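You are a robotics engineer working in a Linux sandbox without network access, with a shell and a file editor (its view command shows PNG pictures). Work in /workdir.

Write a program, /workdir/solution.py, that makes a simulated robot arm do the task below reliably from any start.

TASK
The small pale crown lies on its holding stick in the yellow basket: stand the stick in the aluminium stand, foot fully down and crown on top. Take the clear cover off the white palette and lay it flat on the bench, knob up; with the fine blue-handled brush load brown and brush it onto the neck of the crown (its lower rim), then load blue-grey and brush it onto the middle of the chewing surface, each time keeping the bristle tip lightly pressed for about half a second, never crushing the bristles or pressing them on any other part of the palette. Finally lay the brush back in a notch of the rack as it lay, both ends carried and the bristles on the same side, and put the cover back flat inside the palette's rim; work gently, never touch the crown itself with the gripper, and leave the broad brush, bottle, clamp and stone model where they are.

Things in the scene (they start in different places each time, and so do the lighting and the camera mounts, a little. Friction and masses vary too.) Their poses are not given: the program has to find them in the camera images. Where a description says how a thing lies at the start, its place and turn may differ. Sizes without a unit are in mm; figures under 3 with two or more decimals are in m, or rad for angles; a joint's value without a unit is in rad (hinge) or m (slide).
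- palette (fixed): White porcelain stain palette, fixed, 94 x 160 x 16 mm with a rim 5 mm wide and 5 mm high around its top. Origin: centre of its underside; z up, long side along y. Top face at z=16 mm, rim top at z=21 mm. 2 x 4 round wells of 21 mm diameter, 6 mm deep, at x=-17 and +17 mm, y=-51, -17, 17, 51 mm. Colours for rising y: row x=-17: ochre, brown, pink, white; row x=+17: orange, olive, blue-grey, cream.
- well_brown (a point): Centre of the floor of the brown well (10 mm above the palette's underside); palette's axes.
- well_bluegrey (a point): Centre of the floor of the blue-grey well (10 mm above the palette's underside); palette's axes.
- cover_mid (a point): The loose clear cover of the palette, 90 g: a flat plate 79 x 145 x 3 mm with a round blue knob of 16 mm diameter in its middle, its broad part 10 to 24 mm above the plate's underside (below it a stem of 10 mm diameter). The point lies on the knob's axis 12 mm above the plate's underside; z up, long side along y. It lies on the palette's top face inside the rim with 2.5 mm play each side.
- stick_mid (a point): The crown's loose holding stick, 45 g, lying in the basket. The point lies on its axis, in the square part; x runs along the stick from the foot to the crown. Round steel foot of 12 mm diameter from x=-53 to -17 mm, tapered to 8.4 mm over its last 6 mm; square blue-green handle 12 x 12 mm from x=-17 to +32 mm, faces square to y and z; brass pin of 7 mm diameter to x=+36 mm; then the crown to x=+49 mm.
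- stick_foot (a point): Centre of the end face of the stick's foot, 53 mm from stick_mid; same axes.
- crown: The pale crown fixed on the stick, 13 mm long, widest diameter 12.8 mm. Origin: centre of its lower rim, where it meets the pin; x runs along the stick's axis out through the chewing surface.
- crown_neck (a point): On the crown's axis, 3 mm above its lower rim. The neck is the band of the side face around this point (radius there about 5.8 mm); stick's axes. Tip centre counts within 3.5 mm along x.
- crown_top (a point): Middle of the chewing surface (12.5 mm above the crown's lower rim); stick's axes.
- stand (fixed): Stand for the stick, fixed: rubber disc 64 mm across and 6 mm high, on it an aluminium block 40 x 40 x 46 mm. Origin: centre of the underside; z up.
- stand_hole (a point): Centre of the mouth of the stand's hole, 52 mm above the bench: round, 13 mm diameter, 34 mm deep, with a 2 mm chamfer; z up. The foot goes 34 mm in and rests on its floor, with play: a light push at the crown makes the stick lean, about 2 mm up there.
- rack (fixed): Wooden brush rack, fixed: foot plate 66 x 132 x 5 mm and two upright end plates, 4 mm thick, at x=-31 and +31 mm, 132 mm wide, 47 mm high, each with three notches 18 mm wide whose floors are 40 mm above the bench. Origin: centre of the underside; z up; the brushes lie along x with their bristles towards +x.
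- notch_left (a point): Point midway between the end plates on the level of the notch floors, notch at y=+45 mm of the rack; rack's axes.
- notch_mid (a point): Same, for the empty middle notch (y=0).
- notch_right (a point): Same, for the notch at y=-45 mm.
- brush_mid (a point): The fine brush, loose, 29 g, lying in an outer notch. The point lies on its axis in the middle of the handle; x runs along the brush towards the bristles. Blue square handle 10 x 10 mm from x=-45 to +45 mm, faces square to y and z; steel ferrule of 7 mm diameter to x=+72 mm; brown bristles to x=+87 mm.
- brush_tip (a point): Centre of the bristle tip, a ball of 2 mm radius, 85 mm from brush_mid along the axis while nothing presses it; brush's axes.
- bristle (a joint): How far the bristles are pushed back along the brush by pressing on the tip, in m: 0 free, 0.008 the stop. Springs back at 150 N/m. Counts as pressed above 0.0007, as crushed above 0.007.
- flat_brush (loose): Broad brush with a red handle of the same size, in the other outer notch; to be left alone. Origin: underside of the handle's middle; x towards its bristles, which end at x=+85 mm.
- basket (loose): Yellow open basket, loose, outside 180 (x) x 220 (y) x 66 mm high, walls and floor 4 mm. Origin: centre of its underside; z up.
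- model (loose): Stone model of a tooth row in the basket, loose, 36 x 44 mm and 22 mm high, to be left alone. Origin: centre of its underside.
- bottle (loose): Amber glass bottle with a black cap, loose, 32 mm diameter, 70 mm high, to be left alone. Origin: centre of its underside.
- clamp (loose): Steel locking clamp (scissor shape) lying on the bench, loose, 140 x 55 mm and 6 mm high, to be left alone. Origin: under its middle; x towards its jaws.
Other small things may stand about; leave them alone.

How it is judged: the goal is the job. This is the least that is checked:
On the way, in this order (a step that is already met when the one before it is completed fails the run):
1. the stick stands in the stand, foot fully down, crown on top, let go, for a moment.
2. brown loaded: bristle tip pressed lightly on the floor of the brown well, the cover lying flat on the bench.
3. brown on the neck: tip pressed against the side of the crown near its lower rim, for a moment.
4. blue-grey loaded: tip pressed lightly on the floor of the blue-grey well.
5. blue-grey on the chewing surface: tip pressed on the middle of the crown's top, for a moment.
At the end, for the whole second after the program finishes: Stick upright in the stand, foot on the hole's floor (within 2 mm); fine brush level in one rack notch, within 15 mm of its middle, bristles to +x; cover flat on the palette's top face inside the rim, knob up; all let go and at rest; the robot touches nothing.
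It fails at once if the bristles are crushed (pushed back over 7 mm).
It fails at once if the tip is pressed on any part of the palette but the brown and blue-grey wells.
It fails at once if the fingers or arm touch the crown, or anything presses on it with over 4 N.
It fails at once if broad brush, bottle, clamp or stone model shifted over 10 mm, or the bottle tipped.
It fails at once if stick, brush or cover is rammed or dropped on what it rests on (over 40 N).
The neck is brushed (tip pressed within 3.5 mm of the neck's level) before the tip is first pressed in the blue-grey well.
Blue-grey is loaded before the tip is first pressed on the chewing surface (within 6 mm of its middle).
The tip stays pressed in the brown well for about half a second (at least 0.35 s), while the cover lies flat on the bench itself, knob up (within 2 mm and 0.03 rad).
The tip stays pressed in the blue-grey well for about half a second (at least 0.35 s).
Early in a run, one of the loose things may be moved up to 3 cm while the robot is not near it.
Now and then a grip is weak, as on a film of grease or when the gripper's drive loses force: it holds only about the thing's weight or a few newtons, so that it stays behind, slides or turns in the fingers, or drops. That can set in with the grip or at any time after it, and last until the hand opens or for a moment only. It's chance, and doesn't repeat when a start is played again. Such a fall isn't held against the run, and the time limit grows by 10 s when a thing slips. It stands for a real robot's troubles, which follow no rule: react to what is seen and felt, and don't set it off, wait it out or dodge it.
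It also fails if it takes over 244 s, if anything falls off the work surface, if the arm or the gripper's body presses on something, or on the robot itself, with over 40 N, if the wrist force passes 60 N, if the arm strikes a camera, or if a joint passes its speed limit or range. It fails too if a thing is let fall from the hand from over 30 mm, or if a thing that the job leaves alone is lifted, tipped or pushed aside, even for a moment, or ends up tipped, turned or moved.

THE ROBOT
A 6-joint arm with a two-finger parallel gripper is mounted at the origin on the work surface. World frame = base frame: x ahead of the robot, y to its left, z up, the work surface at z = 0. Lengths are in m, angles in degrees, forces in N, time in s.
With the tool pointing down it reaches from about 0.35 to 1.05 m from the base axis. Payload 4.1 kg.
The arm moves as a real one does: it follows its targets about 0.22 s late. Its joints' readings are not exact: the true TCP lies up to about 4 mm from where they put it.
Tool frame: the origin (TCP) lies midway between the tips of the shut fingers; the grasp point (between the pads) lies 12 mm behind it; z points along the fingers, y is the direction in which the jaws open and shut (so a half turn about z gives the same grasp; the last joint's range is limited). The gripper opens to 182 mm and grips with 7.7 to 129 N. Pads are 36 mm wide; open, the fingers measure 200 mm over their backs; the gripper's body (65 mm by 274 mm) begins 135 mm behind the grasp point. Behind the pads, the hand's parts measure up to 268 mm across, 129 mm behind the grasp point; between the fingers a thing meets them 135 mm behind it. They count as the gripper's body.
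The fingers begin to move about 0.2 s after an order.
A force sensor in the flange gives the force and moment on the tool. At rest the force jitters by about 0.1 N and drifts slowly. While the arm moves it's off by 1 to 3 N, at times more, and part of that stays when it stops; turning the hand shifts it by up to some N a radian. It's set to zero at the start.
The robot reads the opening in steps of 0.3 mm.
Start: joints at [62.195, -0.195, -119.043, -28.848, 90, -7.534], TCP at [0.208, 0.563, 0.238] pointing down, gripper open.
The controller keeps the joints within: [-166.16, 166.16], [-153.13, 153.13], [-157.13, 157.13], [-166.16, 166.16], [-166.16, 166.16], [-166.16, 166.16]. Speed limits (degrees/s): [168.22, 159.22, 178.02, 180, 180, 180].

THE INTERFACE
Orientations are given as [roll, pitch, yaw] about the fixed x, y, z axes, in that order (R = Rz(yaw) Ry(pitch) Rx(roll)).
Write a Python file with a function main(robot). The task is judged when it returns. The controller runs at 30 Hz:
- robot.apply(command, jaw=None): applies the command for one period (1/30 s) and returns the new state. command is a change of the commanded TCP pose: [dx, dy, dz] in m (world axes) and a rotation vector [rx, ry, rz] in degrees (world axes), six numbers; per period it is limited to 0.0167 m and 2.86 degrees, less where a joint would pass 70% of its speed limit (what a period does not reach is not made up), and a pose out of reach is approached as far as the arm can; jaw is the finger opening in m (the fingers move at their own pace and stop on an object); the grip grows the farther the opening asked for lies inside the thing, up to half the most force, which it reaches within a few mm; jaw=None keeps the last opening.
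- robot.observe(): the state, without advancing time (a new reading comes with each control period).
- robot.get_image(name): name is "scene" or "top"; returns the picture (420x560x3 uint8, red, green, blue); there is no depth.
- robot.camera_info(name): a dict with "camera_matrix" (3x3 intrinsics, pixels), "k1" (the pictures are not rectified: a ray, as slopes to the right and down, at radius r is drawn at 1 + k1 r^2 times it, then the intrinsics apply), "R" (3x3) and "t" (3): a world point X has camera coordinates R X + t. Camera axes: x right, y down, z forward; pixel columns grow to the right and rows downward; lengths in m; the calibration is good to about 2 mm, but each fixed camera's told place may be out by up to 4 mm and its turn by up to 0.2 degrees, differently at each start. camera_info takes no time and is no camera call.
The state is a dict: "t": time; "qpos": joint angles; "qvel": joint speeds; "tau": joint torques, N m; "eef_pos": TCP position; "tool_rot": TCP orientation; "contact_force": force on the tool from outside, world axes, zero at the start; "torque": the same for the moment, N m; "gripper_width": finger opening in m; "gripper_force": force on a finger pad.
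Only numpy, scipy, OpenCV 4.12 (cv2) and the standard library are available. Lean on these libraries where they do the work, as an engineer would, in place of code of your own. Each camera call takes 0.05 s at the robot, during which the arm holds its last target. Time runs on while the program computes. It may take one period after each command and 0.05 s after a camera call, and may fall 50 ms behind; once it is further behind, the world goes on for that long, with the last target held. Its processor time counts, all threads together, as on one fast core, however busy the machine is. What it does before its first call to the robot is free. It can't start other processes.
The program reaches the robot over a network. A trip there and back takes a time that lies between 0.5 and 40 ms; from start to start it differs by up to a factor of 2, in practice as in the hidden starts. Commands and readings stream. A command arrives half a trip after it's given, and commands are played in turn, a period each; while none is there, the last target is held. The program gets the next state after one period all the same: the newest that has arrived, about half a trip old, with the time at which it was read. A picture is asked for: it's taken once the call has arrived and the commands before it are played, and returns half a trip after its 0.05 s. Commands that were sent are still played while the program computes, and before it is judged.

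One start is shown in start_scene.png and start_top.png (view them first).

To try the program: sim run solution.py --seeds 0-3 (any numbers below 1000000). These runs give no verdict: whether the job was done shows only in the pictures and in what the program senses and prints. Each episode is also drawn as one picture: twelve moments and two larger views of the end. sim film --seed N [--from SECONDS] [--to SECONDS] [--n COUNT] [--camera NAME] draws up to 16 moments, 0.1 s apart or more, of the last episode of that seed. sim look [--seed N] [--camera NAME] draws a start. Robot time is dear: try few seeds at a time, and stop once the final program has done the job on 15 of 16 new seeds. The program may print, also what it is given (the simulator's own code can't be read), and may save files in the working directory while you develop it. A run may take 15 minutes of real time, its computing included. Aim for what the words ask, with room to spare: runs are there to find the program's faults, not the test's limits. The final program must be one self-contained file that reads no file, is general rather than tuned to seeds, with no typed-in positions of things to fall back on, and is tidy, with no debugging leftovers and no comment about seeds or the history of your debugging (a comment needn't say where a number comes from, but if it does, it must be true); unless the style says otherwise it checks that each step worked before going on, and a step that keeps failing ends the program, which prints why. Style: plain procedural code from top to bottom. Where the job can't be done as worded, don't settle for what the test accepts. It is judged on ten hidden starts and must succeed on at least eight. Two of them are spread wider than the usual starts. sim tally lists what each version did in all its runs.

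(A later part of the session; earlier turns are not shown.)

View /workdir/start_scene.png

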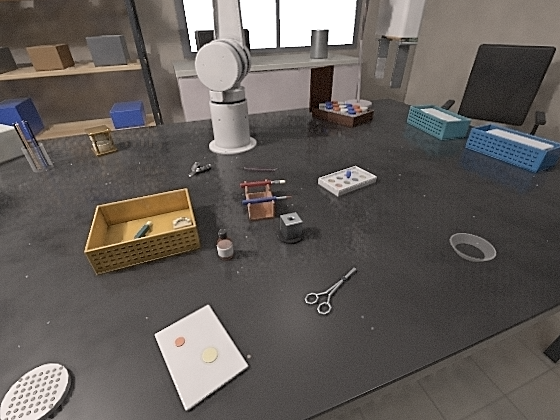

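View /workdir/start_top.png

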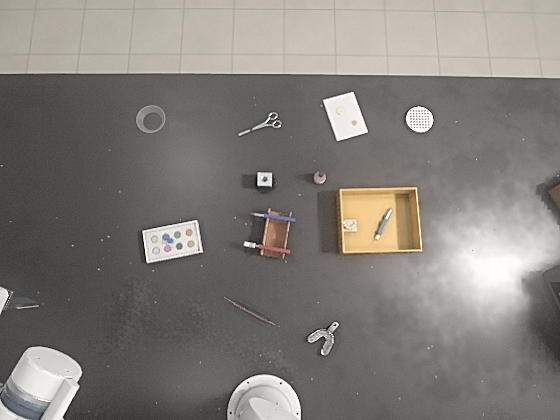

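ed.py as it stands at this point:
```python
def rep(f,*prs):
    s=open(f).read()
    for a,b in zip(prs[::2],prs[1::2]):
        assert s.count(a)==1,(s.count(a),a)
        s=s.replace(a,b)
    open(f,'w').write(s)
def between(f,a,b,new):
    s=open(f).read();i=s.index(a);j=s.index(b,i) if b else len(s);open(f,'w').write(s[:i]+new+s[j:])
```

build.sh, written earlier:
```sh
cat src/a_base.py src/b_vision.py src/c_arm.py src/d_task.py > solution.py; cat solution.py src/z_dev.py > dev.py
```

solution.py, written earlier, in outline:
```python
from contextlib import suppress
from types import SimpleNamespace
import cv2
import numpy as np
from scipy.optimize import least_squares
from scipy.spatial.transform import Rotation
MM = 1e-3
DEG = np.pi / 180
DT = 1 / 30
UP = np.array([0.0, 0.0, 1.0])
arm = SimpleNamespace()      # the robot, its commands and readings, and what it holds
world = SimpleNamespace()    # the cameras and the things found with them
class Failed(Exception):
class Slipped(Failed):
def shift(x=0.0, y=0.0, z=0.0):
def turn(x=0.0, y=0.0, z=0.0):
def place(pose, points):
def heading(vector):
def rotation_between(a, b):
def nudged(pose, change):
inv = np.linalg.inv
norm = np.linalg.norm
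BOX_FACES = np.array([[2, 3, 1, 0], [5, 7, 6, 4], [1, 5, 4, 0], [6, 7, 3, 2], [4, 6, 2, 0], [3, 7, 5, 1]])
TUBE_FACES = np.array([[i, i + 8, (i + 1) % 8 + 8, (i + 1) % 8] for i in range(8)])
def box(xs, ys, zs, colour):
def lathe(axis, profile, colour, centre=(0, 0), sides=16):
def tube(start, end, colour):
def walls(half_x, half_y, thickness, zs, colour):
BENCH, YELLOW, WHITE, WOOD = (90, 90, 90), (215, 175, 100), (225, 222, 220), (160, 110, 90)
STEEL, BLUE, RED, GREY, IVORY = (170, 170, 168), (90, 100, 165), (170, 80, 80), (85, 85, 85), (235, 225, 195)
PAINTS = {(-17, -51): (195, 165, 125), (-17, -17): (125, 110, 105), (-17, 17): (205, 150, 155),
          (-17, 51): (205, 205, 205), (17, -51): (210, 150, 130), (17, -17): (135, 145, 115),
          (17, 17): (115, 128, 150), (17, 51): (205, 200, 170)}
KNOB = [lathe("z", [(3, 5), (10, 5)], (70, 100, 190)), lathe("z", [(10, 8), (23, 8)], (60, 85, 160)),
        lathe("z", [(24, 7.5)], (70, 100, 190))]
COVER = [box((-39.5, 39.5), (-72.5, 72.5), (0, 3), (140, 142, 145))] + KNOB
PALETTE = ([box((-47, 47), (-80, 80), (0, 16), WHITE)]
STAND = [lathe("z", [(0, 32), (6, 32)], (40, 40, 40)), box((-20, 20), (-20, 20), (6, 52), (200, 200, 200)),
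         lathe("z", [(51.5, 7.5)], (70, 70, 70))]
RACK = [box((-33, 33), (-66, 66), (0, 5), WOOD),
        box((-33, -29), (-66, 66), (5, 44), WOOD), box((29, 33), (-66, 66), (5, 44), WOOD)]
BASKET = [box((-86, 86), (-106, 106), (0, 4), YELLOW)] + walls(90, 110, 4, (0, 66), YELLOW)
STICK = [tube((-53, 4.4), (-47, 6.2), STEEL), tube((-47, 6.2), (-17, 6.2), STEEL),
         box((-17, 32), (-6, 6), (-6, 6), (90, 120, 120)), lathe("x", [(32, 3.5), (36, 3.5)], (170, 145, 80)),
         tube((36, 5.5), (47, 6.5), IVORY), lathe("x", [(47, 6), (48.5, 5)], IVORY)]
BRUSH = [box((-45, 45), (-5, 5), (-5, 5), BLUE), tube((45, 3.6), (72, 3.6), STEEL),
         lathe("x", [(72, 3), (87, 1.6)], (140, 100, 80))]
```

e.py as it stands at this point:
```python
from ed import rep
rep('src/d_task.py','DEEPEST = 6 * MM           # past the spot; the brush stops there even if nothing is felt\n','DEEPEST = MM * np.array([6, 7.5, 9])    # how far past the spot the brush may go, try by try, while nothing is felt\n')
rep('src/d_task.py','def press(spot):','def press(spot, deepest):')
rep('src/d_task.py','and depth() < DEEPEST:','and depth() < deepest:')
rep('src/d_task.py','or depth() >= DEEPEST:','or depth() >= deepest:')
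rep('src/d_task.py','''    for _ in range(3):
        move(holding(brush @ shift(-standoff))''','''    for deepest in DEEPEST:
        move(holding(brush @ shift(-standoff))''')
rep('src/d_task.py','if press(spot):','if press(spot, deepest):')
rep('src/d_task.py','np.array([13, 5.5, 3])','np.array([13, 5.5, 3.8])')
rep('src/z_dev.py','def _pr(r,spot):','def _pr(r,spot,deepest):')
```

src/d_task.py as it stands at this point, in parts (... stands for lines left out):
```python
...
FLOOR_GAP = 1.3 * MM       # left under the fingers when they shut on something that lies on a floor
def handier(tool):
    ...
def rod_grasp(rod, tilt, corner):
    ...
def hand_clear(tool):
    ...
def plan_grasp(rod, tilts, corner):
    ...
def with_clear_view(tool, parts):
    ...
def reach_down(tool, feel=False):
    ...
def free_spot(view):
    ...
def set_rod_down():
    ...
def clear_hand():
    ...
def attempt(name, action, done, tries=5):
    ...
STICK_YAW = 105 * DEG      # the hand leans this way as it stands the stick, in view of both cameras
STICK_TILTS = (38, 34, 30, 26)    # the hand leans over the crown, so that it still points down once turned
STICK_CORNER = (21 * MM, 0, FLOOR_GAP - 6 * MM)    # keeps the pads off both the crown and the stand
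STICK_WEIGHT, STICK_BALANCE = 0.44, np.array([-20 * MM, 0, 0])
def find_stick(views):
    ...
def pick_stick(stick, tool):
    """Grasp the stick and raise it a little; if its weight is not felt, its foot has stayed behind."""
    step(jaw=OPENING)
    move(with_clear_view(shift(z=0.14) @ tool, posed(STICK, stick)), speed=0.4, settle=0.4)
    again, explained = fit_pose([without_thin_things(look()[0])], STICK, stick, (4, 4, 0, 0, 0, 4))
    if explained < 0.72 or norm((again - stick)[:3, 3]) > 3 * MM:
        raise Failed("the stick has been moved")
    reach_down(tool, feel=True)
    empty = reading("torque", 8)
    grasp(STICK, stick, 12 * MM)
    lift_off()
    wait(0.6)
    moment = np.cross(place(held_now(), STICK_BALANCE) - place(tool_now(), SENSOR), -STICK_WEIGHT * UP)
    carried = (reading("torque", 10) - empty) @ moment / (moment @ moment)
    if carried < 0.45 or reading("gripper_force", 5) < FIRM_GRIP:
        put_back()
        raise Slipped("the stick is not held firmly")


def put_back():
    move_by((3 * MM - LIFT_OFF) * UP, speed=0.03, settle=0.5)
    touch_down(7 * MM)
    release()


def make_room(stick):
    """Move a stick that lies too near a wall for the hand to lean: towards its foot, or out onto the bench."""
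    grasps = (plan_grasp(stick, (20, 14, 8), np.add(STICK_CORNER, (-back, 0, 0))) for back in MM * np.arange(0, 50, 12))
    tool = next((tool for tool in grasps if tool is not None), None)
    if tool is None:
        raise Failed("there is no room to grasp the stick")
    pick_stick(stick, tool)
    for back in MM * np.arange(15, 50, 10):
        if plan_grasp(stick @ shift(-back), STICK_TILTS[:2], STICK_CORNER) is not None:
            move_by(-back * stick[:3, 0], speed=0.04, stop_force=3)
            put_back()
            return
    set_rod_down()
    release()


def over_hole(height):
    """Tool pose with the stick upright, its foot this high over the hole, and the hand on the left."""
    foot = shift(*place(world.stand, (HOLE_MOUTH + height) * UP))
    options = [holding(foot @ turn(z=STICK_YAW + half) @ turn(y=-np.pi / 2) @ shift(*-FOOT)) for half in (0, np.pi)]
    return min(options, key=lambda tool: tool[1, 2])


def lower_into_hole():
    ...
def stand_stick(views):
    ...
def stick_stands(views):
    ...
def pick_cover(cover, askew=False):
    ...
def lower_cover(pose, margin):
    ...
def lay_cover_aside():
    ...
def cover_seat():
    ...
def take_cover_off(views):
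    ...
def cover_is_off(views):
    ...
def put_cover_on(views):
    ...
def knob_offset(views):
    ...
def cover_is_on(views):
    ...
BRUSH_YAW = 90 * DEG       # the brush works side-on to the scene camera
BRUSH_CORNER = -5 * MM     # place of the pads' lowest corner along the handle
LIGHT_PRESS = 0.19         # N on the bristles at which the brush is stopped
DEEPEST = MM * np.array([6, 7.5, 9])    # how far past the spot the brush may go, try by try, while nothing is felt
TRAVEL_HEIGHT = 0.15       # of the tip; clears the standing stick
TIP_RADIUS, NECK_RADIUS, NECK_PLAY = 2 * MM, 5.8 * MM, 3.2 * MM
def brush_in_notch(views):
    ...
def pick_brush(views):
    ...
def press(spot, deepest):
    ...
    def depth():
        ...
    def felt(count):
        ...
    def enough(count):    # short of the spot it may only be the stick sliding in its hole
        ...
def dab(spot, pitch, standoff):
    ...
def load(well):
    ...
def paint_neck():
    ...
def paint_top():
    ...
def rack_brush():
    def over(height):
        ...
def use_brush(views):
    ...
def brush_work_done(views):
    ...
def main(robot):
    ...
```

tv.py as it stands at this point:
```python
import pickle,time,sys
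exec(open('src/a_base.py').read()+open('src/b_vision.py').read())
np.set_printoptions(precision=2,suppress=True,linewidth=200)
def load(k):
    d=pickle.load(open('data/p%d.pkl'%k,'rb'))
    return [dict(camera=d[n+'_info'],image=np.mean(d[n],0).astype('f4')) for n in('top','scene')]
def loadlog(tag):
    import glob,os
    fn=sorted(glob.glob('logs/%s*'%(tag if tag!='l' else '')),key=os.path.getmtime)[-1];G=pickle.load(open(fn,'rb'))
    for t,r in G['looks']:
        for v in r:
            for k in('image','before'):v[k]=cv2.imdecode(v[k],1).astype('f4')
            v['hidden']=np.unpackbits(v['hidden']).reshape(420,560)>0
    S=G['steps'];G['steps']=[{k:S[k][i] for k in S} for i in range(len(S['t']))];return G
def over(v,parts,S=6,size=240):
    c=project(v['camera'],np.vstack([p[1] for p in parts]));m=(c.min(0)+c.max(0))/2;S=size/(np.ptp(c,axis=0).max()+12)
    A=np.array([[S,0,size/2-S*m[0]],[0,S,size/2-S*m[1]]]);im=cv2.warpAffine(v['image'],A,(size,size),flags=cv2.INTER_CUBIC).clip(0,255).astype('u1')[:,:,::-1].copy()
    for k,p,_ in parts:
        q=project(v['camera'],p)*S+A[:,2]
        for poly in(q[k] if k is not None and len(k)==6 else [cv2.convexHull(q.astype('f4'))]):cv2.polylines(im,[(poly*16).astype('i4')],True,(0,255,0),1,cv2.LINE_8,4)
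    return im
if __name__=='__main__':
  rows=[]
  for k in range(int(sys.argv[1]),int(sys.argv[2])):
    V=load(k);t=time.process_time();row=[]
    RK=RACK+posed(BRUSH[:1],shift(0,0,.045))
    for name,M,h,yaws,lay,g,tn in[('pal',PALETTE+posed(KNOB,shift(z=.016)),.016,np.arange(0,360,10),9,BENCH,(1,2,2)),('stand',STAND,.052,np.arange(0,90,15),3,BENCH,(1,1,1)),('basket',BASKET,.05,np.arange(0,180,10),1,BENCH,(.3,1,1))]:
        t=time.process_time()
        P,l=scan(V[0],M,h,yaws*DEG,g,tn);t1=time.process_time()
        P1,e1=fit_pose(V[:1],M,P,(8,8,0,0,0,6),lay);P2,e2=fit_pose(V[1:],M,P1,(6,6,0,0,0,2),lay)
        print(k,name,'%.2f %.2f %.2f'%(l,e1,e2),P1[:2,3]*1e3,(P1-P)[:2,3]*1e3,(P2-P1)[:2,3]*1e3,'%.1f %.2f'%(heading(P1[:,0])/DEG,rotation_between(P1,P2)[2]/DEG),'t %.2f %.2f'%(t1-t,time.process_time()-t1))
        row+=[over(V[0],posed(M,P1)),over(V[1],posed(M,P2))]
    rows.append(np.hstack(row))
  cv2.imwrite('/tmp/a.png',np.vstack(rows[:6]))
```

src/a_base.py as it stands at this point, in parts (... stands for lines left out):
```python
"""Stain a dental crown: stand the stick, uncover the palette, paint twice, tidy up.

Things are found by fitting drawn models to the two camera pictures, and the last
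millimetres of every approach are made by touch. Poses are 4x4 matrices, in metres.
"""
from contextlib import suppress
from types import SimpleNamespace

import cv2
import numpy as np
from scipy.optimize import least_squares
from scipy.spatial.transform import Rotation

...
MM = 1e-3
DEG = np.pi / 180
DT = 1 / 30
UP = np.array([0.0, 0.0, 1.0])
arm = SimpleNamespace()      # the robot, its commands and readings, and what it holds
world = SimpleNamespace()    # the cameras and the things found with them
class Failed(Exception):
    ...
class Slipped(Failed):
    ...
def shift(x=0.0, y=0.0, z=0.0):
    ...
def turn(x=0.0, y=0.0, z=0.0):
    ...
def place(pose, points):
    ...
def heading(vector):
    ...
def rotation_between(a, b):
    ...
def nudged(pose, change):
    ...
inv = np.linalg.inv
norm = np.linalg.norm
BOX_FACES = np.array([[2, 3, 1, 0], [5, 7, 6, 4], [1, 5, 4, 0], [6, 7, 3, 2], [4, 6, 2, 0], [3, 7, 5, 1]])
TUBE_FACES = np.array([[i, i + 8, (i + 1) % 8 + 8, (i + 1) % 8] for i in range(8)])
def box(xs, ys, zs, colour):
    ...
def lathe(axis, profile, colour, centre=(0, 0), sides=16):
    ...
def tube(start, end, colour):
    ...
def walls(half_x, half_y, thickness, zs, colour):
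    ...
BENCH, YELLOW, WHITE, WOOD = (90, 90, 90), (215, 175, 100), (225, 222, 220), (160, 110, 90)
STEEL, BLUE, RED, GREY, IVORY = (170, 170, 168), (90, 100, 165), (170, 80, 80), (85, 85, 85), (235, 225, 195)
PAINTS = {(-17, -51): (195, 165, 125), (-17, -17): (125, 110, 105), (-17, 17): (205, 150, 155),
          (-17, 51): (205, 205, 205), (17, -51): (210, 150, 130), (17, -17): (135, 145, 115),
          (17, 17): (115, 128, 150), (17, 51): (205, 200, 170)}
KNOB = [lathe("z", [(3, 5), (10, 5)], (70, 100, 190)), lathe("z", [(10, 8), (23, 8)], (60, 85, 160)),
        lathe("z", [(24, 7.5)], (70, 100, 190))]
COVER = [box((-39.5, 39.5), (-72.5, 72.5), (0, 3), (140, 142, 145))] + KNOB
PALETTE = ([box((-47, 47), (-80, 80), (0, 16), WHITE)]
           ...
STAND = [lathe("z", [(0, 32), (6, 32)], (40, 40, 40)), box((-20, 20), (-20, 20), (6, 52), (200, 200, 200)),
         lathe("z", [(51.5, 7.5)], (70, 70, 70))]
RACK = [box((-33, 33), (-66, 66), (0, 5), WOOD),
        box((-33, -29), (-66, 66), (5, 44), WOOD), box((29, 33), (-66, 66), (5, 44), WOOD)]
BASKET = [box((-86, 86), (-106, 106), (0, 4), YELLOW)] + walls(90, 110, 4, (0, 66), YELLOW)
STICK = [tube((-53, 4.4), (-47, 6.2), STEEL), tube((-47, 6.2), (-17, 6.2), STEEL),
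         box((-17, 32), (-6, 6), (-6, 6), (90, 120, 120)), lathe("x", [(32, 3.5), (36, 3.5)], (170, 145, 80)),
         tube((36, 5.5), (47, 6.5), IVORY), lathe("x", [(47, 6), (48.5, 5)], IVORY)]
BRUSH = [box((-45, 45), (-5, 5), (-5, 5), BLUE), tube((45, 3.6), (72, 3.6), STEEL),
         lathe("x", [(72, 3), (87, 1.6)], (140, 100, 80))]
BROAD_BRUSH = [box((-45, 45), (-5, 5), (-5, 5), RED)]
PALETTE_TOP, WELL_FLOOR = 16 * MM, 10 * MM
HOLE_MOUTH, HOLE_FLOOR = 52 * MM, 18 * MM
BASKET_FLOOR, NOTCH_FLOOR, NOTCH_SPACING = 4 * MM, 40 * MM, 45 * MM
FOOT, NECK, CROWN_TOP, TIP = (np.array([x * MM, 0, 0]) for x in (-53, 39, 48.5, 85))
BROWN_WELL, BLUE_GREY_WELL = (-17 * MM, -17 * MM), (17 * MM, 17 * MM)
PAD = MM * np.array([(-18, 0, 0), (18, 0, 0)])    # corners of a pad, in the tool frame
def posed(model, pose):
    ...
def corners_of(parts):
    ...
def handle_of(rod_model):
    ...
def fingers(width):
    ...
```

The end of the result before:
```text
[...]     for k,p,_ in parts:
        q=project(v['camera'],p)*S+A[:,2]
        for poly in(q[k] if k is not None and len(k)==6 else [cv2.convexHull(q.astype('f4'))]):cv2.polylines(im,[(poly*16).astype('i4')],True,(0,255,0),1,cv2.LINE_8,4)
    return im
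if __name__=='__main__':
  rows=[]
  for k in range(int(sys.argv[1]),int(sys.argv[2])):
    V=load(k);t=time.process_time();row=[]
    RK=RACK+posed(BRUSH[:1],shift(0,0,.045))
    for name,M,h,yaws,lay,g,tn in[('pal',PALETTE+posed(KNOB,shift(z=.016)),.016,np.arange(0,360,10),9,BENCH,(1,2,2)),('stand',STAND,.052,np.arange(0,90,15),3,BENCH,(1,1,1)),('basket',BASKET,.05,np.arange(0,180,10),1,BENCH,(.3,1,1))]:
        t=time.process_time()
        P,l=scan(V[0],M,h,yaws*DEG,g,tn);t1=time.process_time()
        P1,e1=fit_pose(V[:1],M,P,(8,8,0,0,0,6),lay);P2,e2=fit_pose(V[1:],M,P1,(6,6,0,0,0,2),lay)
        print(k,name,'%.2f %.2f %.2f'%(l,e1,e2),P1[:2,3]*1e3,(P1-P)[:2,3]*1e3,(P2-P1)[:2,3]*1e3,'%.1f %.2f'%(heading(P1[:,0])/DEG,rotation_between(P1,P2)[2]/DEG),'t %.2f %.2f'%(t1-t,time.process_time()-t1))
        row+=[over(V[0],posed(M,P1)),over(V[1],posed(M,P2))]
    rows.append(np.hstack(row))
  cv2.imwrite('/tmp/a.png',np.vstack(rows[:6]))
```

```bash
cd /workdir && cat > t11.py <<'EOF'
from solution import *
import solution as S
from tv import load
np.set_printoptions(precision=0,suppress=True,linewidth=200)
import pickle
out=[]
for k in range(40):
    V=load(k);world.cameras=[v['camera'] for v in V];world.first=[v['image'] for v in V];survey(V)
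    st=find_stick(V);out.append((dict(vars(world)),st))
    r=''
    for t in (38,34,30,26,20,14,8):
        T=rod_grasp(st,t*DEG,STICK_CORNER);L=arm_layout(T)
        r+=' %d:%s%s'%(t,'r' if not(reachable(T) and reachable(shift(z=.12)@T)) else '.', 'c' if not hand_clear(T) else '.')
    L=arm_layout(rod_grasp(st,26*DEG,STICK_CORNER))
    b=inv(world.basket)@st
    print(k,r,'in basket',b[:2,3]*1e3,'%.0f'%(heading(b[:,0])/DEG),'yaw %.0f'%(heading(st[:,0])/DEG),'r4 %.3f'%norm(L[2][:2]),L[0]/DEG, '' if plan_grasp(st,STICK_TILTS,STICK_CORNER) is not None else 'ROOM')
pickle.dump(out,open('w40.pkl','wb'))
EOF
python3 t11.py
```

```text
0  38:.. 34:.. 30:.. 26:.. 20:.. 14:.. 8:.. in basket [-3. 14.] -45 yaw 132 r4 0.283 [ -38.   46. -139. -121.   86.    9.] 
1  38:r. 34:.. 30:.. 26:.. 20:.. 14:.. 8:.. in basket [-18.  25.] 14 yaw -178 r4 0.214 [ -52.   40. -150. -116.  111.  -52.] 
2  38:.c 34:.. 30:.. 26:.. 20:.. 14:.. 8:.. in basket [ 8. 31.] 21 yaw -163 r4 0.301 [ -48.   36. -139.  -96.  113.  -62.] 
3  38:r. 34:.. 30:.. 26:.. 20:.. 14:.. 8:.. in basket [-11.  24.] 19 yaw -174 r4 0.218 [ -57.   36. -150. -109.  113.  -60.] 
4  38:.. 34:.. 30:.. 26:.. 20:.. 14:.. 8:.. in basket [ 8. 24.] 52 yaw -132 r4 0.318 [ -54.   24. -137.  -65.  115. -103.] 
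5  38:.c 34:.. 30:.. 26:.. 20:.. 14:.. 8:.. in basket [-12. -14.] 180 yaw -163 r4 0.332 [ -53.   35. -135.  -89.  114.  -68.] 
6  38:.. 34:.. 30:.. 26:.. 20:.. 14:.. 8:.. in basket [ 4. 22.] -11 yaw 162 r4 0.239 [ -42.   46. -145. -125.  100.  -22.] 
7  38:.. 34:.. 30:.. 26:.. 20:.. 14:.. 8:.. in basket [-4. 19.] -61 yaw 111 r4 0.254 [ -37.   44. -144. -120.   76.   30.] 
8  38:.. 34:.. 30:.. 26:.. 20:.. 14:.. 8:.. in basket [ 4. 26.] -45 yaw 134 r4 0.218 [ -38.   48. -148. -132.   87.    7.] 
9  38:rc 34:.. 30:.. 26:.. 20:.. 14:.. 8:.. in basket [-10. -24.] 176 yaw -172 r4 0.217 [ -54.   37. -150. -110.  113.  -60.] 
10  38:.. 34:.. 30:.. 26:.. 20:.. 14:.. 8:.. in basket [ 10. -29.] -136 yaw -125 r4 0.398 [ -49.   28. -126.  -57.  115. -106.] 
11  38:.. 34:.. 30:.. 26:.. 20:.. 14:.. 8:.. in basket [12. 26.] -51 yaw 121 r4 0.293 [ -42.   45. -138. -118.   83.   15.] 
12  38:.. 34:.. 30:.. 26:.. 20:.. 14:.. 8:.. in basket [ -5. -22.] -147 yaw -136 r4 0.279 [ -53.   23. -143.  -72.  116.  -98.] 
13  38:.c 34:.. 30:.. 26:.. 20:.. 14:.. 8:.. in basket [ -7. -26.] -154 yaw -149 r4 0.357 [ -59.   29. -132.  -71.  116.  -91.] 
14  38:.. 34:.. 30:.. 26:.. 20:.. 14:.. 8:.. in basket [ 7. 12.] 56 yaw -141 r4 0.345 [ -63.   25. -134.  -63.  115. -104.] 
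15  38:.. 34:.. 30:.. 26:.. 20:.. 14:.. 8:.. in basket [ 18. -37.] 128 yaw 131 r4 0.284 [ -40.   46. -139. -121.   86.    9.] 
16  38:.. 34:.. 30:.. 26:.. 20:.. 14:.. 8:.. in basket [  6. -42.] -161 yaw -148 r4 0.293 [ -53.   28. -141.  -81.  116.  -85.] 
17  38:.. 34:.. 30:.. 26:.. 20:.. 14:.. 8:.. in basket [-10.  24.] 7 yaw -175 r4 0.279 [ -52.   38. -142. -104.  112.  -54.] 
18  38:r. 34:.. 30:.. 26:.. 20:.. 14:.. 8:.. in basket [-0. 28.] -13 yaw 160 r4 0.219 [ -54.   45. -148. -125.  104.  -31.] 
19  38:.. 34:.. 30:.. 26:.. 20:.. 14:.. 8:.. in basket [-8. 29.] -41 yaw 138 r4 0.266 [ -39.   46. -142. -124.   88.    3.] 
20  38:rc 34:rc 30:.. 26:.. 20:.. 14:.. 8:.. in basket [17. 40.] -30 yaw 147 r4 0.210 [ -55.   48. -149. -131.  100.  -20.] 
21  38:.. 34:.. 30:.. 26:.. 20:.. 14:.. 8:.. in basket [ 4. 11.] 26 yaw -160 r4 0.283 [ -48.   34. -142.  -96.  114.  -66.] 
22  38:.. 34:.. 30:.. 26:.. 20:.. 14:.. 8:.. in basket [  4. -22.] 132 yaw 147 r4 0.265 [ -38.   46. -142. -124.   92.   -5.] 
23  38:r. 34:r. 30:.. 26:.. 20:.. 14:.. 8:.. in basket [ 19. -18.] -166 yaw -163 r4 0.199 [ -52.   35. -153. -107.  114.  -67.] 
24  38:r. 34:r. 30:r. 26:r. 20:.. 14:.. 8:.. in basket [-0.  9.] -24 yaw 149 r4 0.181 [ -41.   51. -152. -139.   94.   -8.] ROOM
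25  38:.. 34:.. 30:.. 26:.. 20:.. 14:.. 8:.. in basket [-6. 34.] 19 yaw -169 r4 0.311 [ -51.   37. -137.  -97.  113.  -59.] 
26  38:r. 34:r. 30:r. 26:.. 20:.. 14:.. 8:.. in basket [ -8. -26.] 126 yaw 136 r4 0.193 [ -35.   50. -151. -136.   86.    9.] 
27  38:.. 34:.. 30:.. 26:.. 20:.. 14:.. 8:.. in basket [-11. -25.] -133 yaw -131 r4 0.346 [ -53.   25. -133.  -63.  115. -104.] 
28  38:.. 34:.. 30:.. 26:.. 20:.. 14:.. 8:.. in basket [ 22. -20.] 128 yaw 149 r4 0.256 [ -39.   46. -143. -125.   94.   -7.] 
29  38:.. 34:.. 30:.. 26:.. 20:.. 14:.. 8:.. in basket [ -2. -23.] -153 yaw -151 r4 0.339 [ -57.   30. -134.  -77.  116.  -85.] 
30  38:r. 34:r. 30:r. 26:.. 20:.. 14:.. 8:.. in basket [-3. 38.] -4 yaw 163 r4 0.195 [ -53.   46. -151. -129.  105.  -32.] 
31  38:r. 34:r. 30:.. 26:.. 20:.. 14:.. 8:.. in basket [  3. -15.] 158 yaw 163 r4 0.210 [ -51.   45. -149. -127.  104.  -32.] 
32  38:.. 34:.. 30:.. 26:.. 20:.. 14:.. 8:.. in basket [ 3. 23.] -56 yaw 123 r4 0.242 [ -32.   45. -145. -124.   79.   23.] 
33  38:.. 34:.. 30:.. 26:.. 20:.. 14:.. 8:.. in basket [-7. 11.] -29 yaw 140 r4 0.264 [ -41.   46. -142. -124.   91.   -1.] 
34  38:.. 34:.. 30:.. 26:.. 20:.. 14:.. 8:.. in basket [ 5. 25.] 10 yaw -175 r4 0.241 [ -57.   37. -147. -107.  113.  -59.] 
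35  38:.c 34:.c 30:.. 26:.. 20:.. 14:.. 8:.. in basket [14. 19.] 30 yaw -151 r4 0.298 [ -59.   28. -140.  -79.  116.  -87.] 
36  38:rc 34:r. 30:.. 26:.. 20:.. 14:.. 8:.. in basket [-10. -25.] 153 yaw 156 r4 0.212 [ -50.   47. -149. -129.  101.  -23.] 
37  38:.c 34:.. 30:.. 26:.. 20:.. 14:.. 8:.. in basket [ -9. -24.] 165 yaw 171 r4 0.235 [ -62.   40. -147. -113.  110.  -49.] 
38  38:.. 34:.. 30:.. 26:.. 20:.. 14:.. 8:.. in basket [-3. 21.] -47 yaw 132 r4 0.219 [ -46.   48. -147. -132.   89.    2.] 
39  38:r. 34:r. 30:r. 26:.. 20:.. 14:.. 8:.. in basket [-7. 26.] -33 yaw 143 r4 0.193 [ -40.   50. -151. -137.   91.   -3.]
```

```bash
cd /workdir && cat > t12.py <<'EOF'
from solution import *
import pickle
from tv import load
V=load(3);W=pickle.load(open('w40.pkl','rb'))
cams=W[3][0]['cameras']
ims=[]
for v,c,(x0,y0) in zip(V,cams,((130,80),(350,190))):
    im=cv2.resize(v['image'][y0:y0+130,x0:x0+130].astype('u1'),None,fx=6,fy=6,interpolation=cv2.INTER_CUBIC)[...,::-1].copy()
    for z,col in((0,(0,255,0)),(.1,(0,0,255))):
        a=np.linspace(0,6.3,30);P=np.c_[.79+.04*np.cos(a),.25+.04*np.sin(a),z+0*a]
        cv2.polylines(im,[((project(c,P)-(x0,y0)+.5)*6).astype('i4')],True,col)
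    ims.append(im)
cv2.imwrite('/tmp/a.png',np.hstack(ims))
EOF
python3 t12.py
```

View /tmp/a.png

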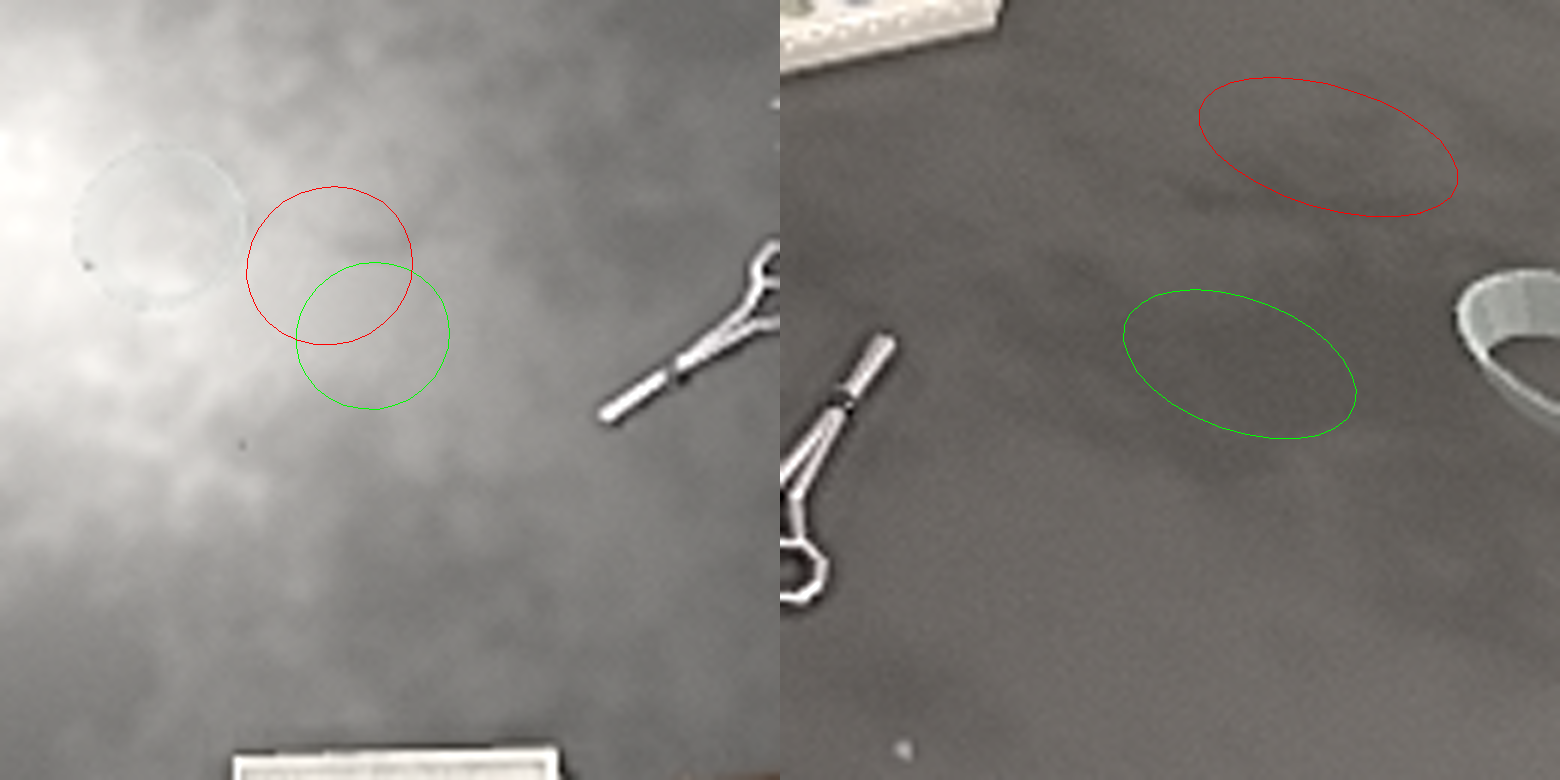

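```bash
cd /workdir && cat > t12.py <<'EOF'
from solution import *
from tv import loadlog
G=loadlog('022');V=G['looks'][0][1];cams=G['world']['cameras']
ims=[]
for v,c,(x0,y0) in zip(V,cams,((130,80),(380,190))):
    im=cv2.resize(v['image'][y0:y0+130,x0:x0+130].astype('u1'),None,fx=6,fy=6,interpolation=cv2.INTER_CUBIC)[...,::-1].copy()
    for z,col in((0,(0,255,0)),(.1,(0,0,255))):
        a=np.linspace(0,6.3,30);P=np.c_[.83+.04*np.cos(a),.24+.04*np.sin(a),z+0*a]
        cv2.polylines(im,[((project(c,P)-(x0,y0)+.5)*6).astype('i4')],True,col)
    ims.append(im)
cv2.imwrite('/tmp/a.png',np.hstack(ims))
EOF
python3 t12.py
```

View /tmp/a.png

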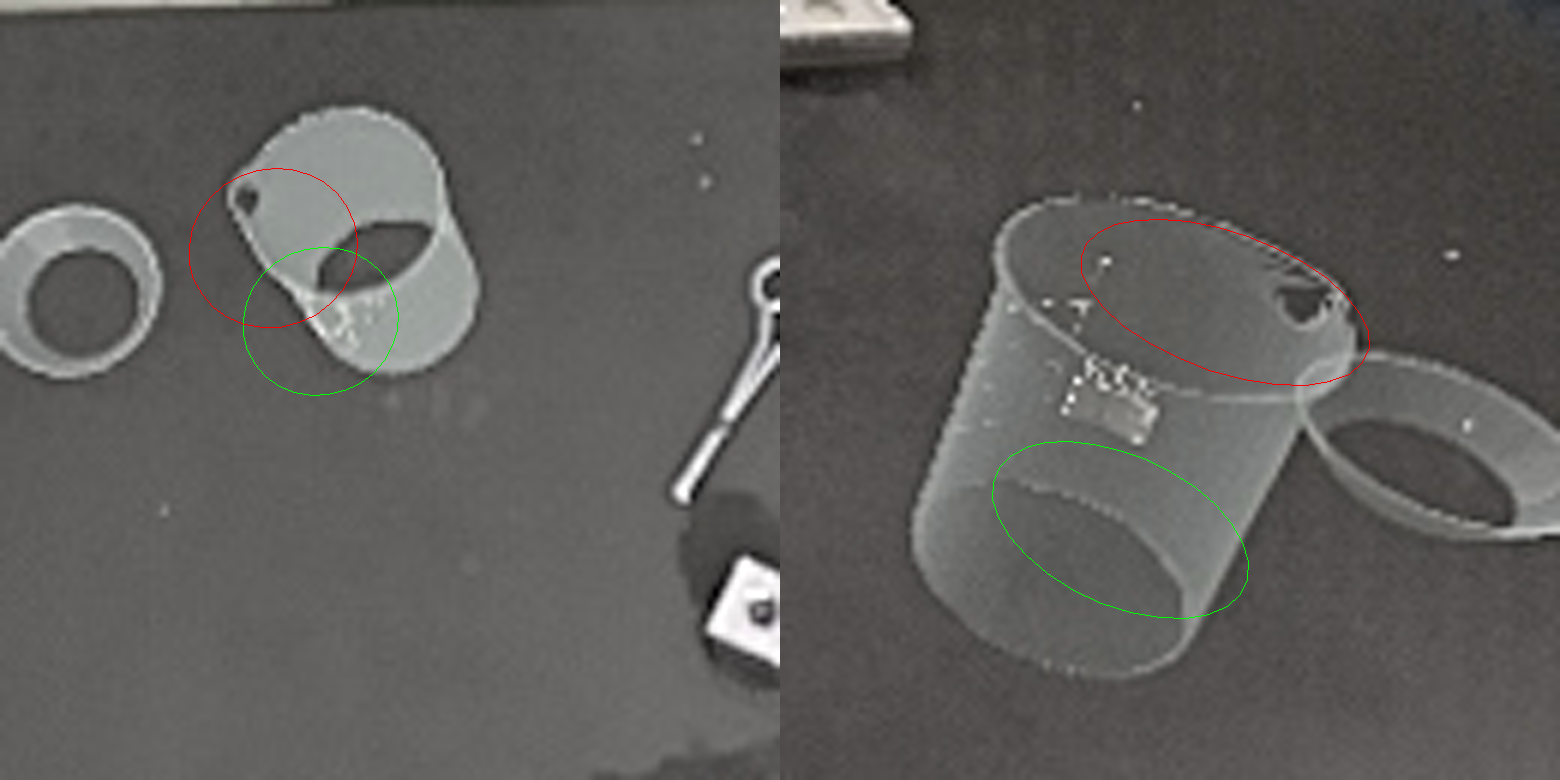

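```bash
cd /workdir && cat > e.py <<'EOF'
from ed import rep, between
s=open('src/d_task.py').read()
a=s.index('def make_room(stick):');b=s.index('def over_hole(height):')
s=s[:a]+'''def make_room(stick):
    """Where the hand cannot lean far enough over the crown, take the stick out onto the bench with any grasp."""
    for back, tilt in product(MM * np.arange(0, 50, 12), (20, 14, 8, -8, -20)):
        tool = plan_grasp(stick, [tilt], np.add(STICK_CORNER, (-back - (tilt < 0) * np.ptp(PAD), 0, 0)))
        if tool is not None:
            break
    else:
        raise Failed("there is no room to grasp the stick")
    pick_stick(stick, tool)
    set_rod_down()
    release()


'''+s[b:]
a=s.index('def put_back():');b=s.index('def make_room(stick):')
s=s[:a]+s[b:]
open('src/d_task.py','w').write(s)
rep('src/d_task.py','''        put_back()
        raise Slipped''','''        move_by((3 * MM - LIFT_OFF) * UP, speed=0.03, settle=0.5)
        touch_down(7 * MM)
        release()
        raise Slipped''')
rep('src/a_base.py','from types import','from itertools import product\nfrom types import')
EOF
python3 e.py && sh build.sh && cat > t13.py <<'EOF'
from solution import *
import pickle
np.set_printoptions(precision=0,suppress=True,linewidth=200)
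from tv import load
W=pickle.load(open('w40.pkl','rb'))
B=np.array([(x,y,z) for x in(-.033,.033) for y in np.linspace(-.137,.137,15) for z in(-.141,-.2,-.27)])
def cl(T):
    P=place(T,B);return 1e3*np.min(np.hypot(np.maximum(norm(P[:,:2]-(.84,.2),axis=1)-.05,0),np.maximum(P[:,2]-.118,0)))
for k,(w,st) in enumerate(W):
    vars(world).update(w);V=load(k);V[0]['camera']=w['cameras'][0]
    r=[]
    for t in(38,26):
        T=rod_grasp(st,t*DEG,STICK_CORNER);arm.held=SimpleNamespace(pose=inv(T)@st);r.append(cl(over_hole(-.034)))
    spot=free_spot(V[0]);yaw=heading(spot[:,3])+75*DEG
    for sg in(1,-1):
        s2=shift(*spot[:2,3],.006)@turn(z=heading(spot[:,3])+sg*75*DEG);T=plan_grasp(s2,STICK_TILTS,STICK_CORNER);r.append(cl(T) if T is not None else -1)
    print(k,world.stand[:2,3]*1e3,spot[:2,3]*1e3,np.array(r))
EOF
python3 t13.py
```

```text
0 [621.56  18.77] [602.5 195. ] [75.31 73.64 79.53 15.27]
1 [703.31 -71.93] [567.5 332.5] [ 63.58  27.03 233.96  87.02]
2 [709.78  13.06] [595.  162.5] [20.62  0.   67.72 47.74]
3 [714.44 -81.48] [652.5 200. ] [64.07 26.22 47.41  0.  ]
4 [661.73 -25.32] [640. 235.] [53.53 47.37 88.03  0.  ]
5 [625.72  81.82] [657.5 250. ] [80.63 81.96 95.06  3.62]
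6 [639.51   0.13] [647.5 250. ] [61.97 58.44 99.71  0.  ]
7 [696.13 -55.35] [642.5 270. ] [ 52.97  24.81 123.7    6.88]
8 [660.77 -61.76] [615. 265.] [ 77.31  56.53 133.79  20.86]
9 [674.88 -47.88] [655.  272.5] [ 58.53  39.93 120.79   0.87]
10 [692.1   22.41] [660. 220.] [20.72  3.01 62.35  0.  ]
11 [647.1 -24.1] [637.5 230. ] [64.49 59.59 84.45  0.  ]
12 [682.09  13.52] [365. 375.] [ 24.82  14.   446.23 265.53]
13 [669.46  85.68] [630.  252.5] [ 46.48  46.88 111.81   0.  ]
14 [610.14  30.95] [605. 345.] [ 85.71  85.03 224.28  70.14]
15 [648.19  72.18] [682.5 252.5] [57.34 57.69 89.1   0.  ]
16 [660.41  -4.57] [655. 215.] [45.36 39.67 59.85  0.  ]
17 [670.75 -47.18] [630. 240.] [60.61 43.48 99.02  0.  ]
18 [687.3  -21.36] [675. 290.] [ 33.96  24.09 133.38   3.38]
19 [653.51 -14.32] [630. 210.] [54.83 49.64 70.32  0.  ]
20 [656.82  31.77] [580. 260.] [ 41.93  38.47 153.24  33.49]
21 [695.7  -16.23] [570. 200.] [ 26.97  14.34 111.87  41.95]
22 [691.99 -16.04] [392.5 420. ] [ 28.67  17.11 457.78 264.04]
23 [709.82 -12.53] [577.5 272.5] [ 21.29   1.52 167.04  37.97]
24 [699.75  24.22] [567.5 227.5] [ 20.62   0.   134.71  37.99]
25 [665.69  12.76] [555.  182.5] [ 36.29  30.3  115.48  63.17]
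26 [633.91 -32.43] [655.  292.5] [ 79.42  75.13 143.01  19.14]
27 [607.41  28.42] [632.5 285. ] [ 88.4   87.67 144.96  28.02]
28 [665.07  71.92] [692.5 307.5] [ 43.34  42.68 149.16   7.26]
29 [641.7  -74.48] [405. 335.] [ 97.38  78.26 373.86 203.26]
30 [648.91 -48.1 ] [575. 275.] [ 76.29  64.01 171.31  40.33]
31 [680.33 -10.99] [665. 285.] [ 33.15  24.08 130.91   5.79]
32 [705.36 -24.68] [642.5 212.5] [27.21 13.64 64.48  0.  ]
33 [633.12 -44.81] [662.5 262.5] [ 86.51  78.64 106.72   0.  ]
34 [646.37   0.6 ] [595. 250.] [ 55.7   51.66 132.55  24.68]
35 [681.36  57.72] [597.5 257.5] [ 26.93  21.56 137.97  27.85]
36 [604.76 -92.18] [642.5 230. ] [132.77 118.63  81.54   0.  ]
37 [600.9 -56.1] [687.5 312.5] [118.98 111.8  155.83  14.53]
38 [674.1  -39.32] [685.  232.5] [53.15 39.04 66.49  0.  ]
39 [651.35 -54.76] [415. 315.] [ 78.8   63.17 347.69 181.87]
```

```bash
cd /workdir && cat > t14.py <<'EOF'
import solution as S
from solution import *
import pickle
np.set_printoptions(precision=0,suppress=True,linewidth=200)
from tv import load
W=pickle.load(open('w40.pkl','rb'))
B=np.array([(x,y,z) for x in(-.033,.033) for y in np.linspace(-.137,.137,15) for z in(-.141,-.2,-.27)])
def cl(T):
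    P=place(T,B);return 1e3*np.min(np.hypot(np.maximum(norm(P[:,:2]-(.84,.2),axis=1)-.05,0),np.maximum(P[:,2]-.118,0)))
w,st=W[0];vars(world).update(w);print([eye(c) for c in world.cameras]*1,[eye(c)*1e3 for c in world.cameras])
for yaw in(105,112,120,128):
  S.STICK_YAW=yaw*DEG
  for t in (38,26):
    print('yaw',yaw,'tilt',t)
    for y in(-.13,0,.12):
      row=''
      for x in(.54,.58,.62,.68,.72,.76):
        world.stand=shift(x,y)
        T=rod_grasp(st,t*DEG,STICK_CORNER);arm.held=SimpleNamespace(pose=inv(T)@st)
        H=over_hole(-.034);L=arm_layout(H);H2=over_hole(.022)
        stick=posed(STICK,H2@arm.held.pose);m=outline_mask(world.cameras[0],stick,(420,560),0);h=outline_mask(world.cameras[0],arm_parts(H2),(420,560),1)
        row+=' | %s cl%4.0f q3 %4.0f q5 %3.0f hid%3.0f'%('ok' if reachable(H) and reachable(over_hole(.075)) else 'NO',cl(H),L[0][2]/DEG,L[0][4]/DEG,100*(m&h).sum()/m.sum())
      print(row)
ims=[cv2.resize(load(k)[1]['image'].astype('u1'),(280,210),interpolation=cv2.INTER_AREA) for k in range(20)]
cv2.imwrite('/tmp/a.png',np.vstack([np.hstack(ims[i:i+5]) for i in range(0,20,5)])[...,::-1])
EOF
python3 t14.py
```

View /tmp/a.png

```text
[array([ 0.36, -0.04,  1.18]), array([ 1.11, -0.18,  0.44])] [array([ 362.16,  -39.36, 1181.43]), array([1113.85, -184.92,  438.62])]
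yaw 105 tilt 38
 | ok cl 203 q3 -143 q5  39 hid  0 | ok cl 170 q3 -137 q5  39 hid  0 | ok cl 141 q3 -132 q5  39 hid  0 | ok cl 105 q3 -123 q5  39 hid  0 | ok cl  92 q3 -118 q5  40 hid  0 | ok cl  88 q3 -111 q5  40 hid  0
 | ok cl 157 q3 -139 q5  38 hid  0 | ok cl 118 q3 -134 q5  38 hid  0 | ok cl  80 q3 -129 q5  38 hid  0 | ok cl  29 q3 -120 q5  38 hid  0 | ok cl  21 q3 -114 q5  38 hid  0 | ok cl  21 q3 -108 q5  38 hid  0
 | ok cl 166 q3 -128 q5  40 hid  0 | ok cl 132 q3 -124 q5  40 hid  0 | ok cl 103 q3 -119 q5  39 hid  0 | ok cl  62 q3 -111 q5  39 hid  0 | ok cl  46 q3 -106 q5  39 hid  0 | ok cl  37 q3 -100 q5  39 hid  0
yaw 105 tilt 26
 | ok cl 193 q3 -139 q5  27 hid  0 | ok cl 157 q3 -134 q5  27 hid  0 | ok cl 120 q3 -129 q5  27 hid  0 | ok cl  72 q3 -120 q5  27 hid  0 | ok cl  51 q3 -114 q5  27 hid  0 | ok cl  47 q3 -108 q5  28 hid  0
 | ok cl 157 q3 -137 q5  27 hid  0 | ok cl 117 q3 -132 q5  27 hid  0 | ok cl  78 q3 -127 q5  26 hid  0 | ok cl  20 q3 -119 q5  26 hid  0 | ok cl   0 q3 -113 q5  26 hid  0 | ok cl   0 q3 -107 q5  26 hid  0
 | ok cl 166 q3 -123 q5  31 hid  0 | ok cl 131 q3 -119 q5  30 hid  0 | ok cl  99 q3 -115 q5  29 hid  0 | ok cl  62 q3 -108 q5  28 hid  0 | ok cl  48 q3 -103 q5  28 hid  0 | ok cl  38 q3  -97 q5  28 hid  0
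yaw 112 tilt 38
 | ok cl 222 q3 -144 q5  42 hid  0 | ok cl 188 q3 -139 q5  42 hid  0 | ok cl 155 q3 -133 q5  42 hid  0 | ok cl 114 q3 -125 q5  42 hid  0 | ok cl  94 q3 -119 q5  42 hid  0 | ok cl  83 q3 -113 q5  42 hid  0
 | ok cl 177 q3 -143 q5  38 hid  0 | ok cl 137 q3 -138 q5  38 hid  0 | ok cl  98 q3 -132 q5  38 hid  0 | ok cl  42 q3 -124 q5  39 hid  0 | ok cl  21 q3 -118 q5  39 hid  0 | ok cl  21 q3 -112 q5  39 hid  0
 | ok cl 183 q3 -134 q5  39 hid  0 | ok cl 149 q3 -129 q5  39 hid  0 | ok cl 118 q3 -124 q5  38 hid  0 | ok cl  83 q3 -117 q5  38 hid  0 | ok cl  62 q3 -111 q5  38 hid  0 | ok cl  48 q3 -106 q5  38 hid  0
yaw 112 tilt 26
 | NO cl 215 q3 -137 q5  30 hid  0 | NO cl 179 q3 -132 q5  30 hid  0 | NO cl 143 q3 -127 q5  30 hid  0 | NO cl  95 q3 -119 q5  30 hid  0 | NO cl  67 q3 -114 q5  31 hid  0 | NO cl  48 q3 -108 q5  31 hid  0
 | ok cl 177 q3 -141 q5  26 hid  0 | ok cl 138 q3 -136 q5  26 hid  0 | ok cl  98 q3 -130 q5  26 hid  0 | ok cl  38 q3 -122 q5  26 hid  0 | ok cl   0 q3 -116 q5  26 hid  0 | ok cl   0 q3 -110 q5  27 hid  0
 | ok cl 187 q3 -130 q5  28 hid  0 | ok cl 151 q3 -126 q5  28 hid  0 | ok cl 118 q3 -122 q5  27 hid  0 | ok cl  77 q3 -115 q5  27 hid  0 | ok cl  61 q3 -110 q5  26 hid  0 | ok cl  50 q3 -104 q5  26 hid  0
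yaw 120 tilt 38
 | ok cl 239 q3 -144 q5  46 hid  0 | ok cl 205 q3 -139 q5  46 hid  0 | ok cl 173 q3 -134 q5  46 hid  0 | ok cl 131 q3 -126 q5  46 hid  0 | ok cl 105 q3 -121 q5  46 hid  0 | ok cl  86 q3 -115 q5  46 hid  0
 | ok cl 199 q3 -145 q5  39 hid  0 | ok cl 162 q3 -140 q5  40 hid  0 | ok cl 122 q3 -135 q5  40 hid  0 | ok cl  64 q3 -126 q5  41 hid  0 | ok cl  30 q3 -121 q5  41 hid  0 | ok cl  21 q3 -115 q5  41 hid  0
 | ok cl 204 q3 -139 q5  38 hid  0 | ok cl 170 q3 -134 q5  38 hid  0 | ok cl 137 q3 -129 q5  38 hid  0 | ok cl  98 q3 -121 q5  38 hid  0 | ok cl  81 q3 -116 q5  38 hid  0 | ok cl  62 q3 -110 q5  39 hid  0
yaw 120 tilt 26
 | NO cl 238 q3 -135 q5  35 hid  0 | NO cl 203 q3 -130 q5  35 hid  0 | NO cl 170 q3 -126 q5  36 hid  0 | NO cl 118 q3 -118 q5  36 hid  0 | NO cl  86 q3 -113 q5  36 hid  0 | NO cl  61 q3 -107 q5  36 hid  0
 | ok cl 197 q3 -141 q5  27 hid  0 | ok cl 159 q3 -136 q5  28 hid  0 | ok cl 123 q3 -130 q5  28 hid  0 | ok cl  64 q3 -122 q5  29 hid  0 | NO cl  24 q3 -116 q5  29 hid  0 | NO cl   0 q3 -110 q5  30 hid  0
 | ok cl 211 q3 -137 q5  26 hid  0 | ok cl 175 q3 -133 q5  26 hid  0 | ok cl 141 q3 -128 q5  26 hid  0 | ok cl  96 q3 -120 q5  26 hid  0 | ok cl  75 q3 -114 q5  26 hid  0 | ok cl  61 q3 -108 q5  27 hid  0
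yaw 128 tilt 38
 | ok cl 260 q3 -143 q5  52 hid  0 | ok cl 225 q3 -139 q5  52 hid  0 | ok cl 191 q3 -134 q5  52 hid  0 | ok cl 145 q3 -127 q5  52 hid  0 | ok cl 120 q3 -122 q5  52 hid  0 | ok cl 100 q3 -116 q5  52 hid  0
 | ok cl 217 q3 -146 q5  43 hid  0 | ok cl 181 q3 -141 q5  43 hid  0 | ok cl 146 q3 -136 q5  44 hid  0 | ok cl  89 q3 -128 q5  44 hid  0 | ok cl  51 q3 -122 q5  45 hid  0 | ok cl  22 q3 -116 q5  45 hid  0
 | ok cl 227 q3 -142 q5  39 hid  0 | ok cl 191 q3 -137 q5  39 hid  0 | ok cl 158 q3 -132 q5  39 hid  0 | ok cl 114 q3 -124 q5  40 hid  0 | ok cl  93 q3 -119 q5  41 hid  0 | ok cl  77 q3 -113 q5  41 hid  0
yaw 128 tilt 26
 | NO cl 260 q3 -133 q5  43 hid  0 | NO cl 225 q3 -129 q5  43 hid  0 | NO cl 190 q3 -125 q5  43 hid  0 | NO cl 143 q3 -118 q5  43 hid  0 | NO cl 112 q3 -113 q5  43 hid  0 | NO cl  81 q3 -107 q5  44 hid  0
 | NO cl 220 q3 -138 q5  31 hid  0 | NO cl 181 q3 -133 q5  32 hid  0 | NO cl 144 q3 -128 q5  32 hid  0 | NO cl  90 q3 -120 q5  34 hid  0 | NO cl  51 q3 -115 q5  34 hid  0 | NO cl  11 q3 -109 q5  35 hid  0
 | ok cl 235 q3 -140 q5  26 hid  0 | ok cl 199 q3 -134 q5  27 hid  0 | ok cl 164 q3 -129 q5  27 hid  0 | ok cl 117 q3 -120 q5  28 hid  0 | ok cl  91 q3 -114 q5  29 hid  0 | NO cl  72 q3 -108 q5  29 hid  0
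```

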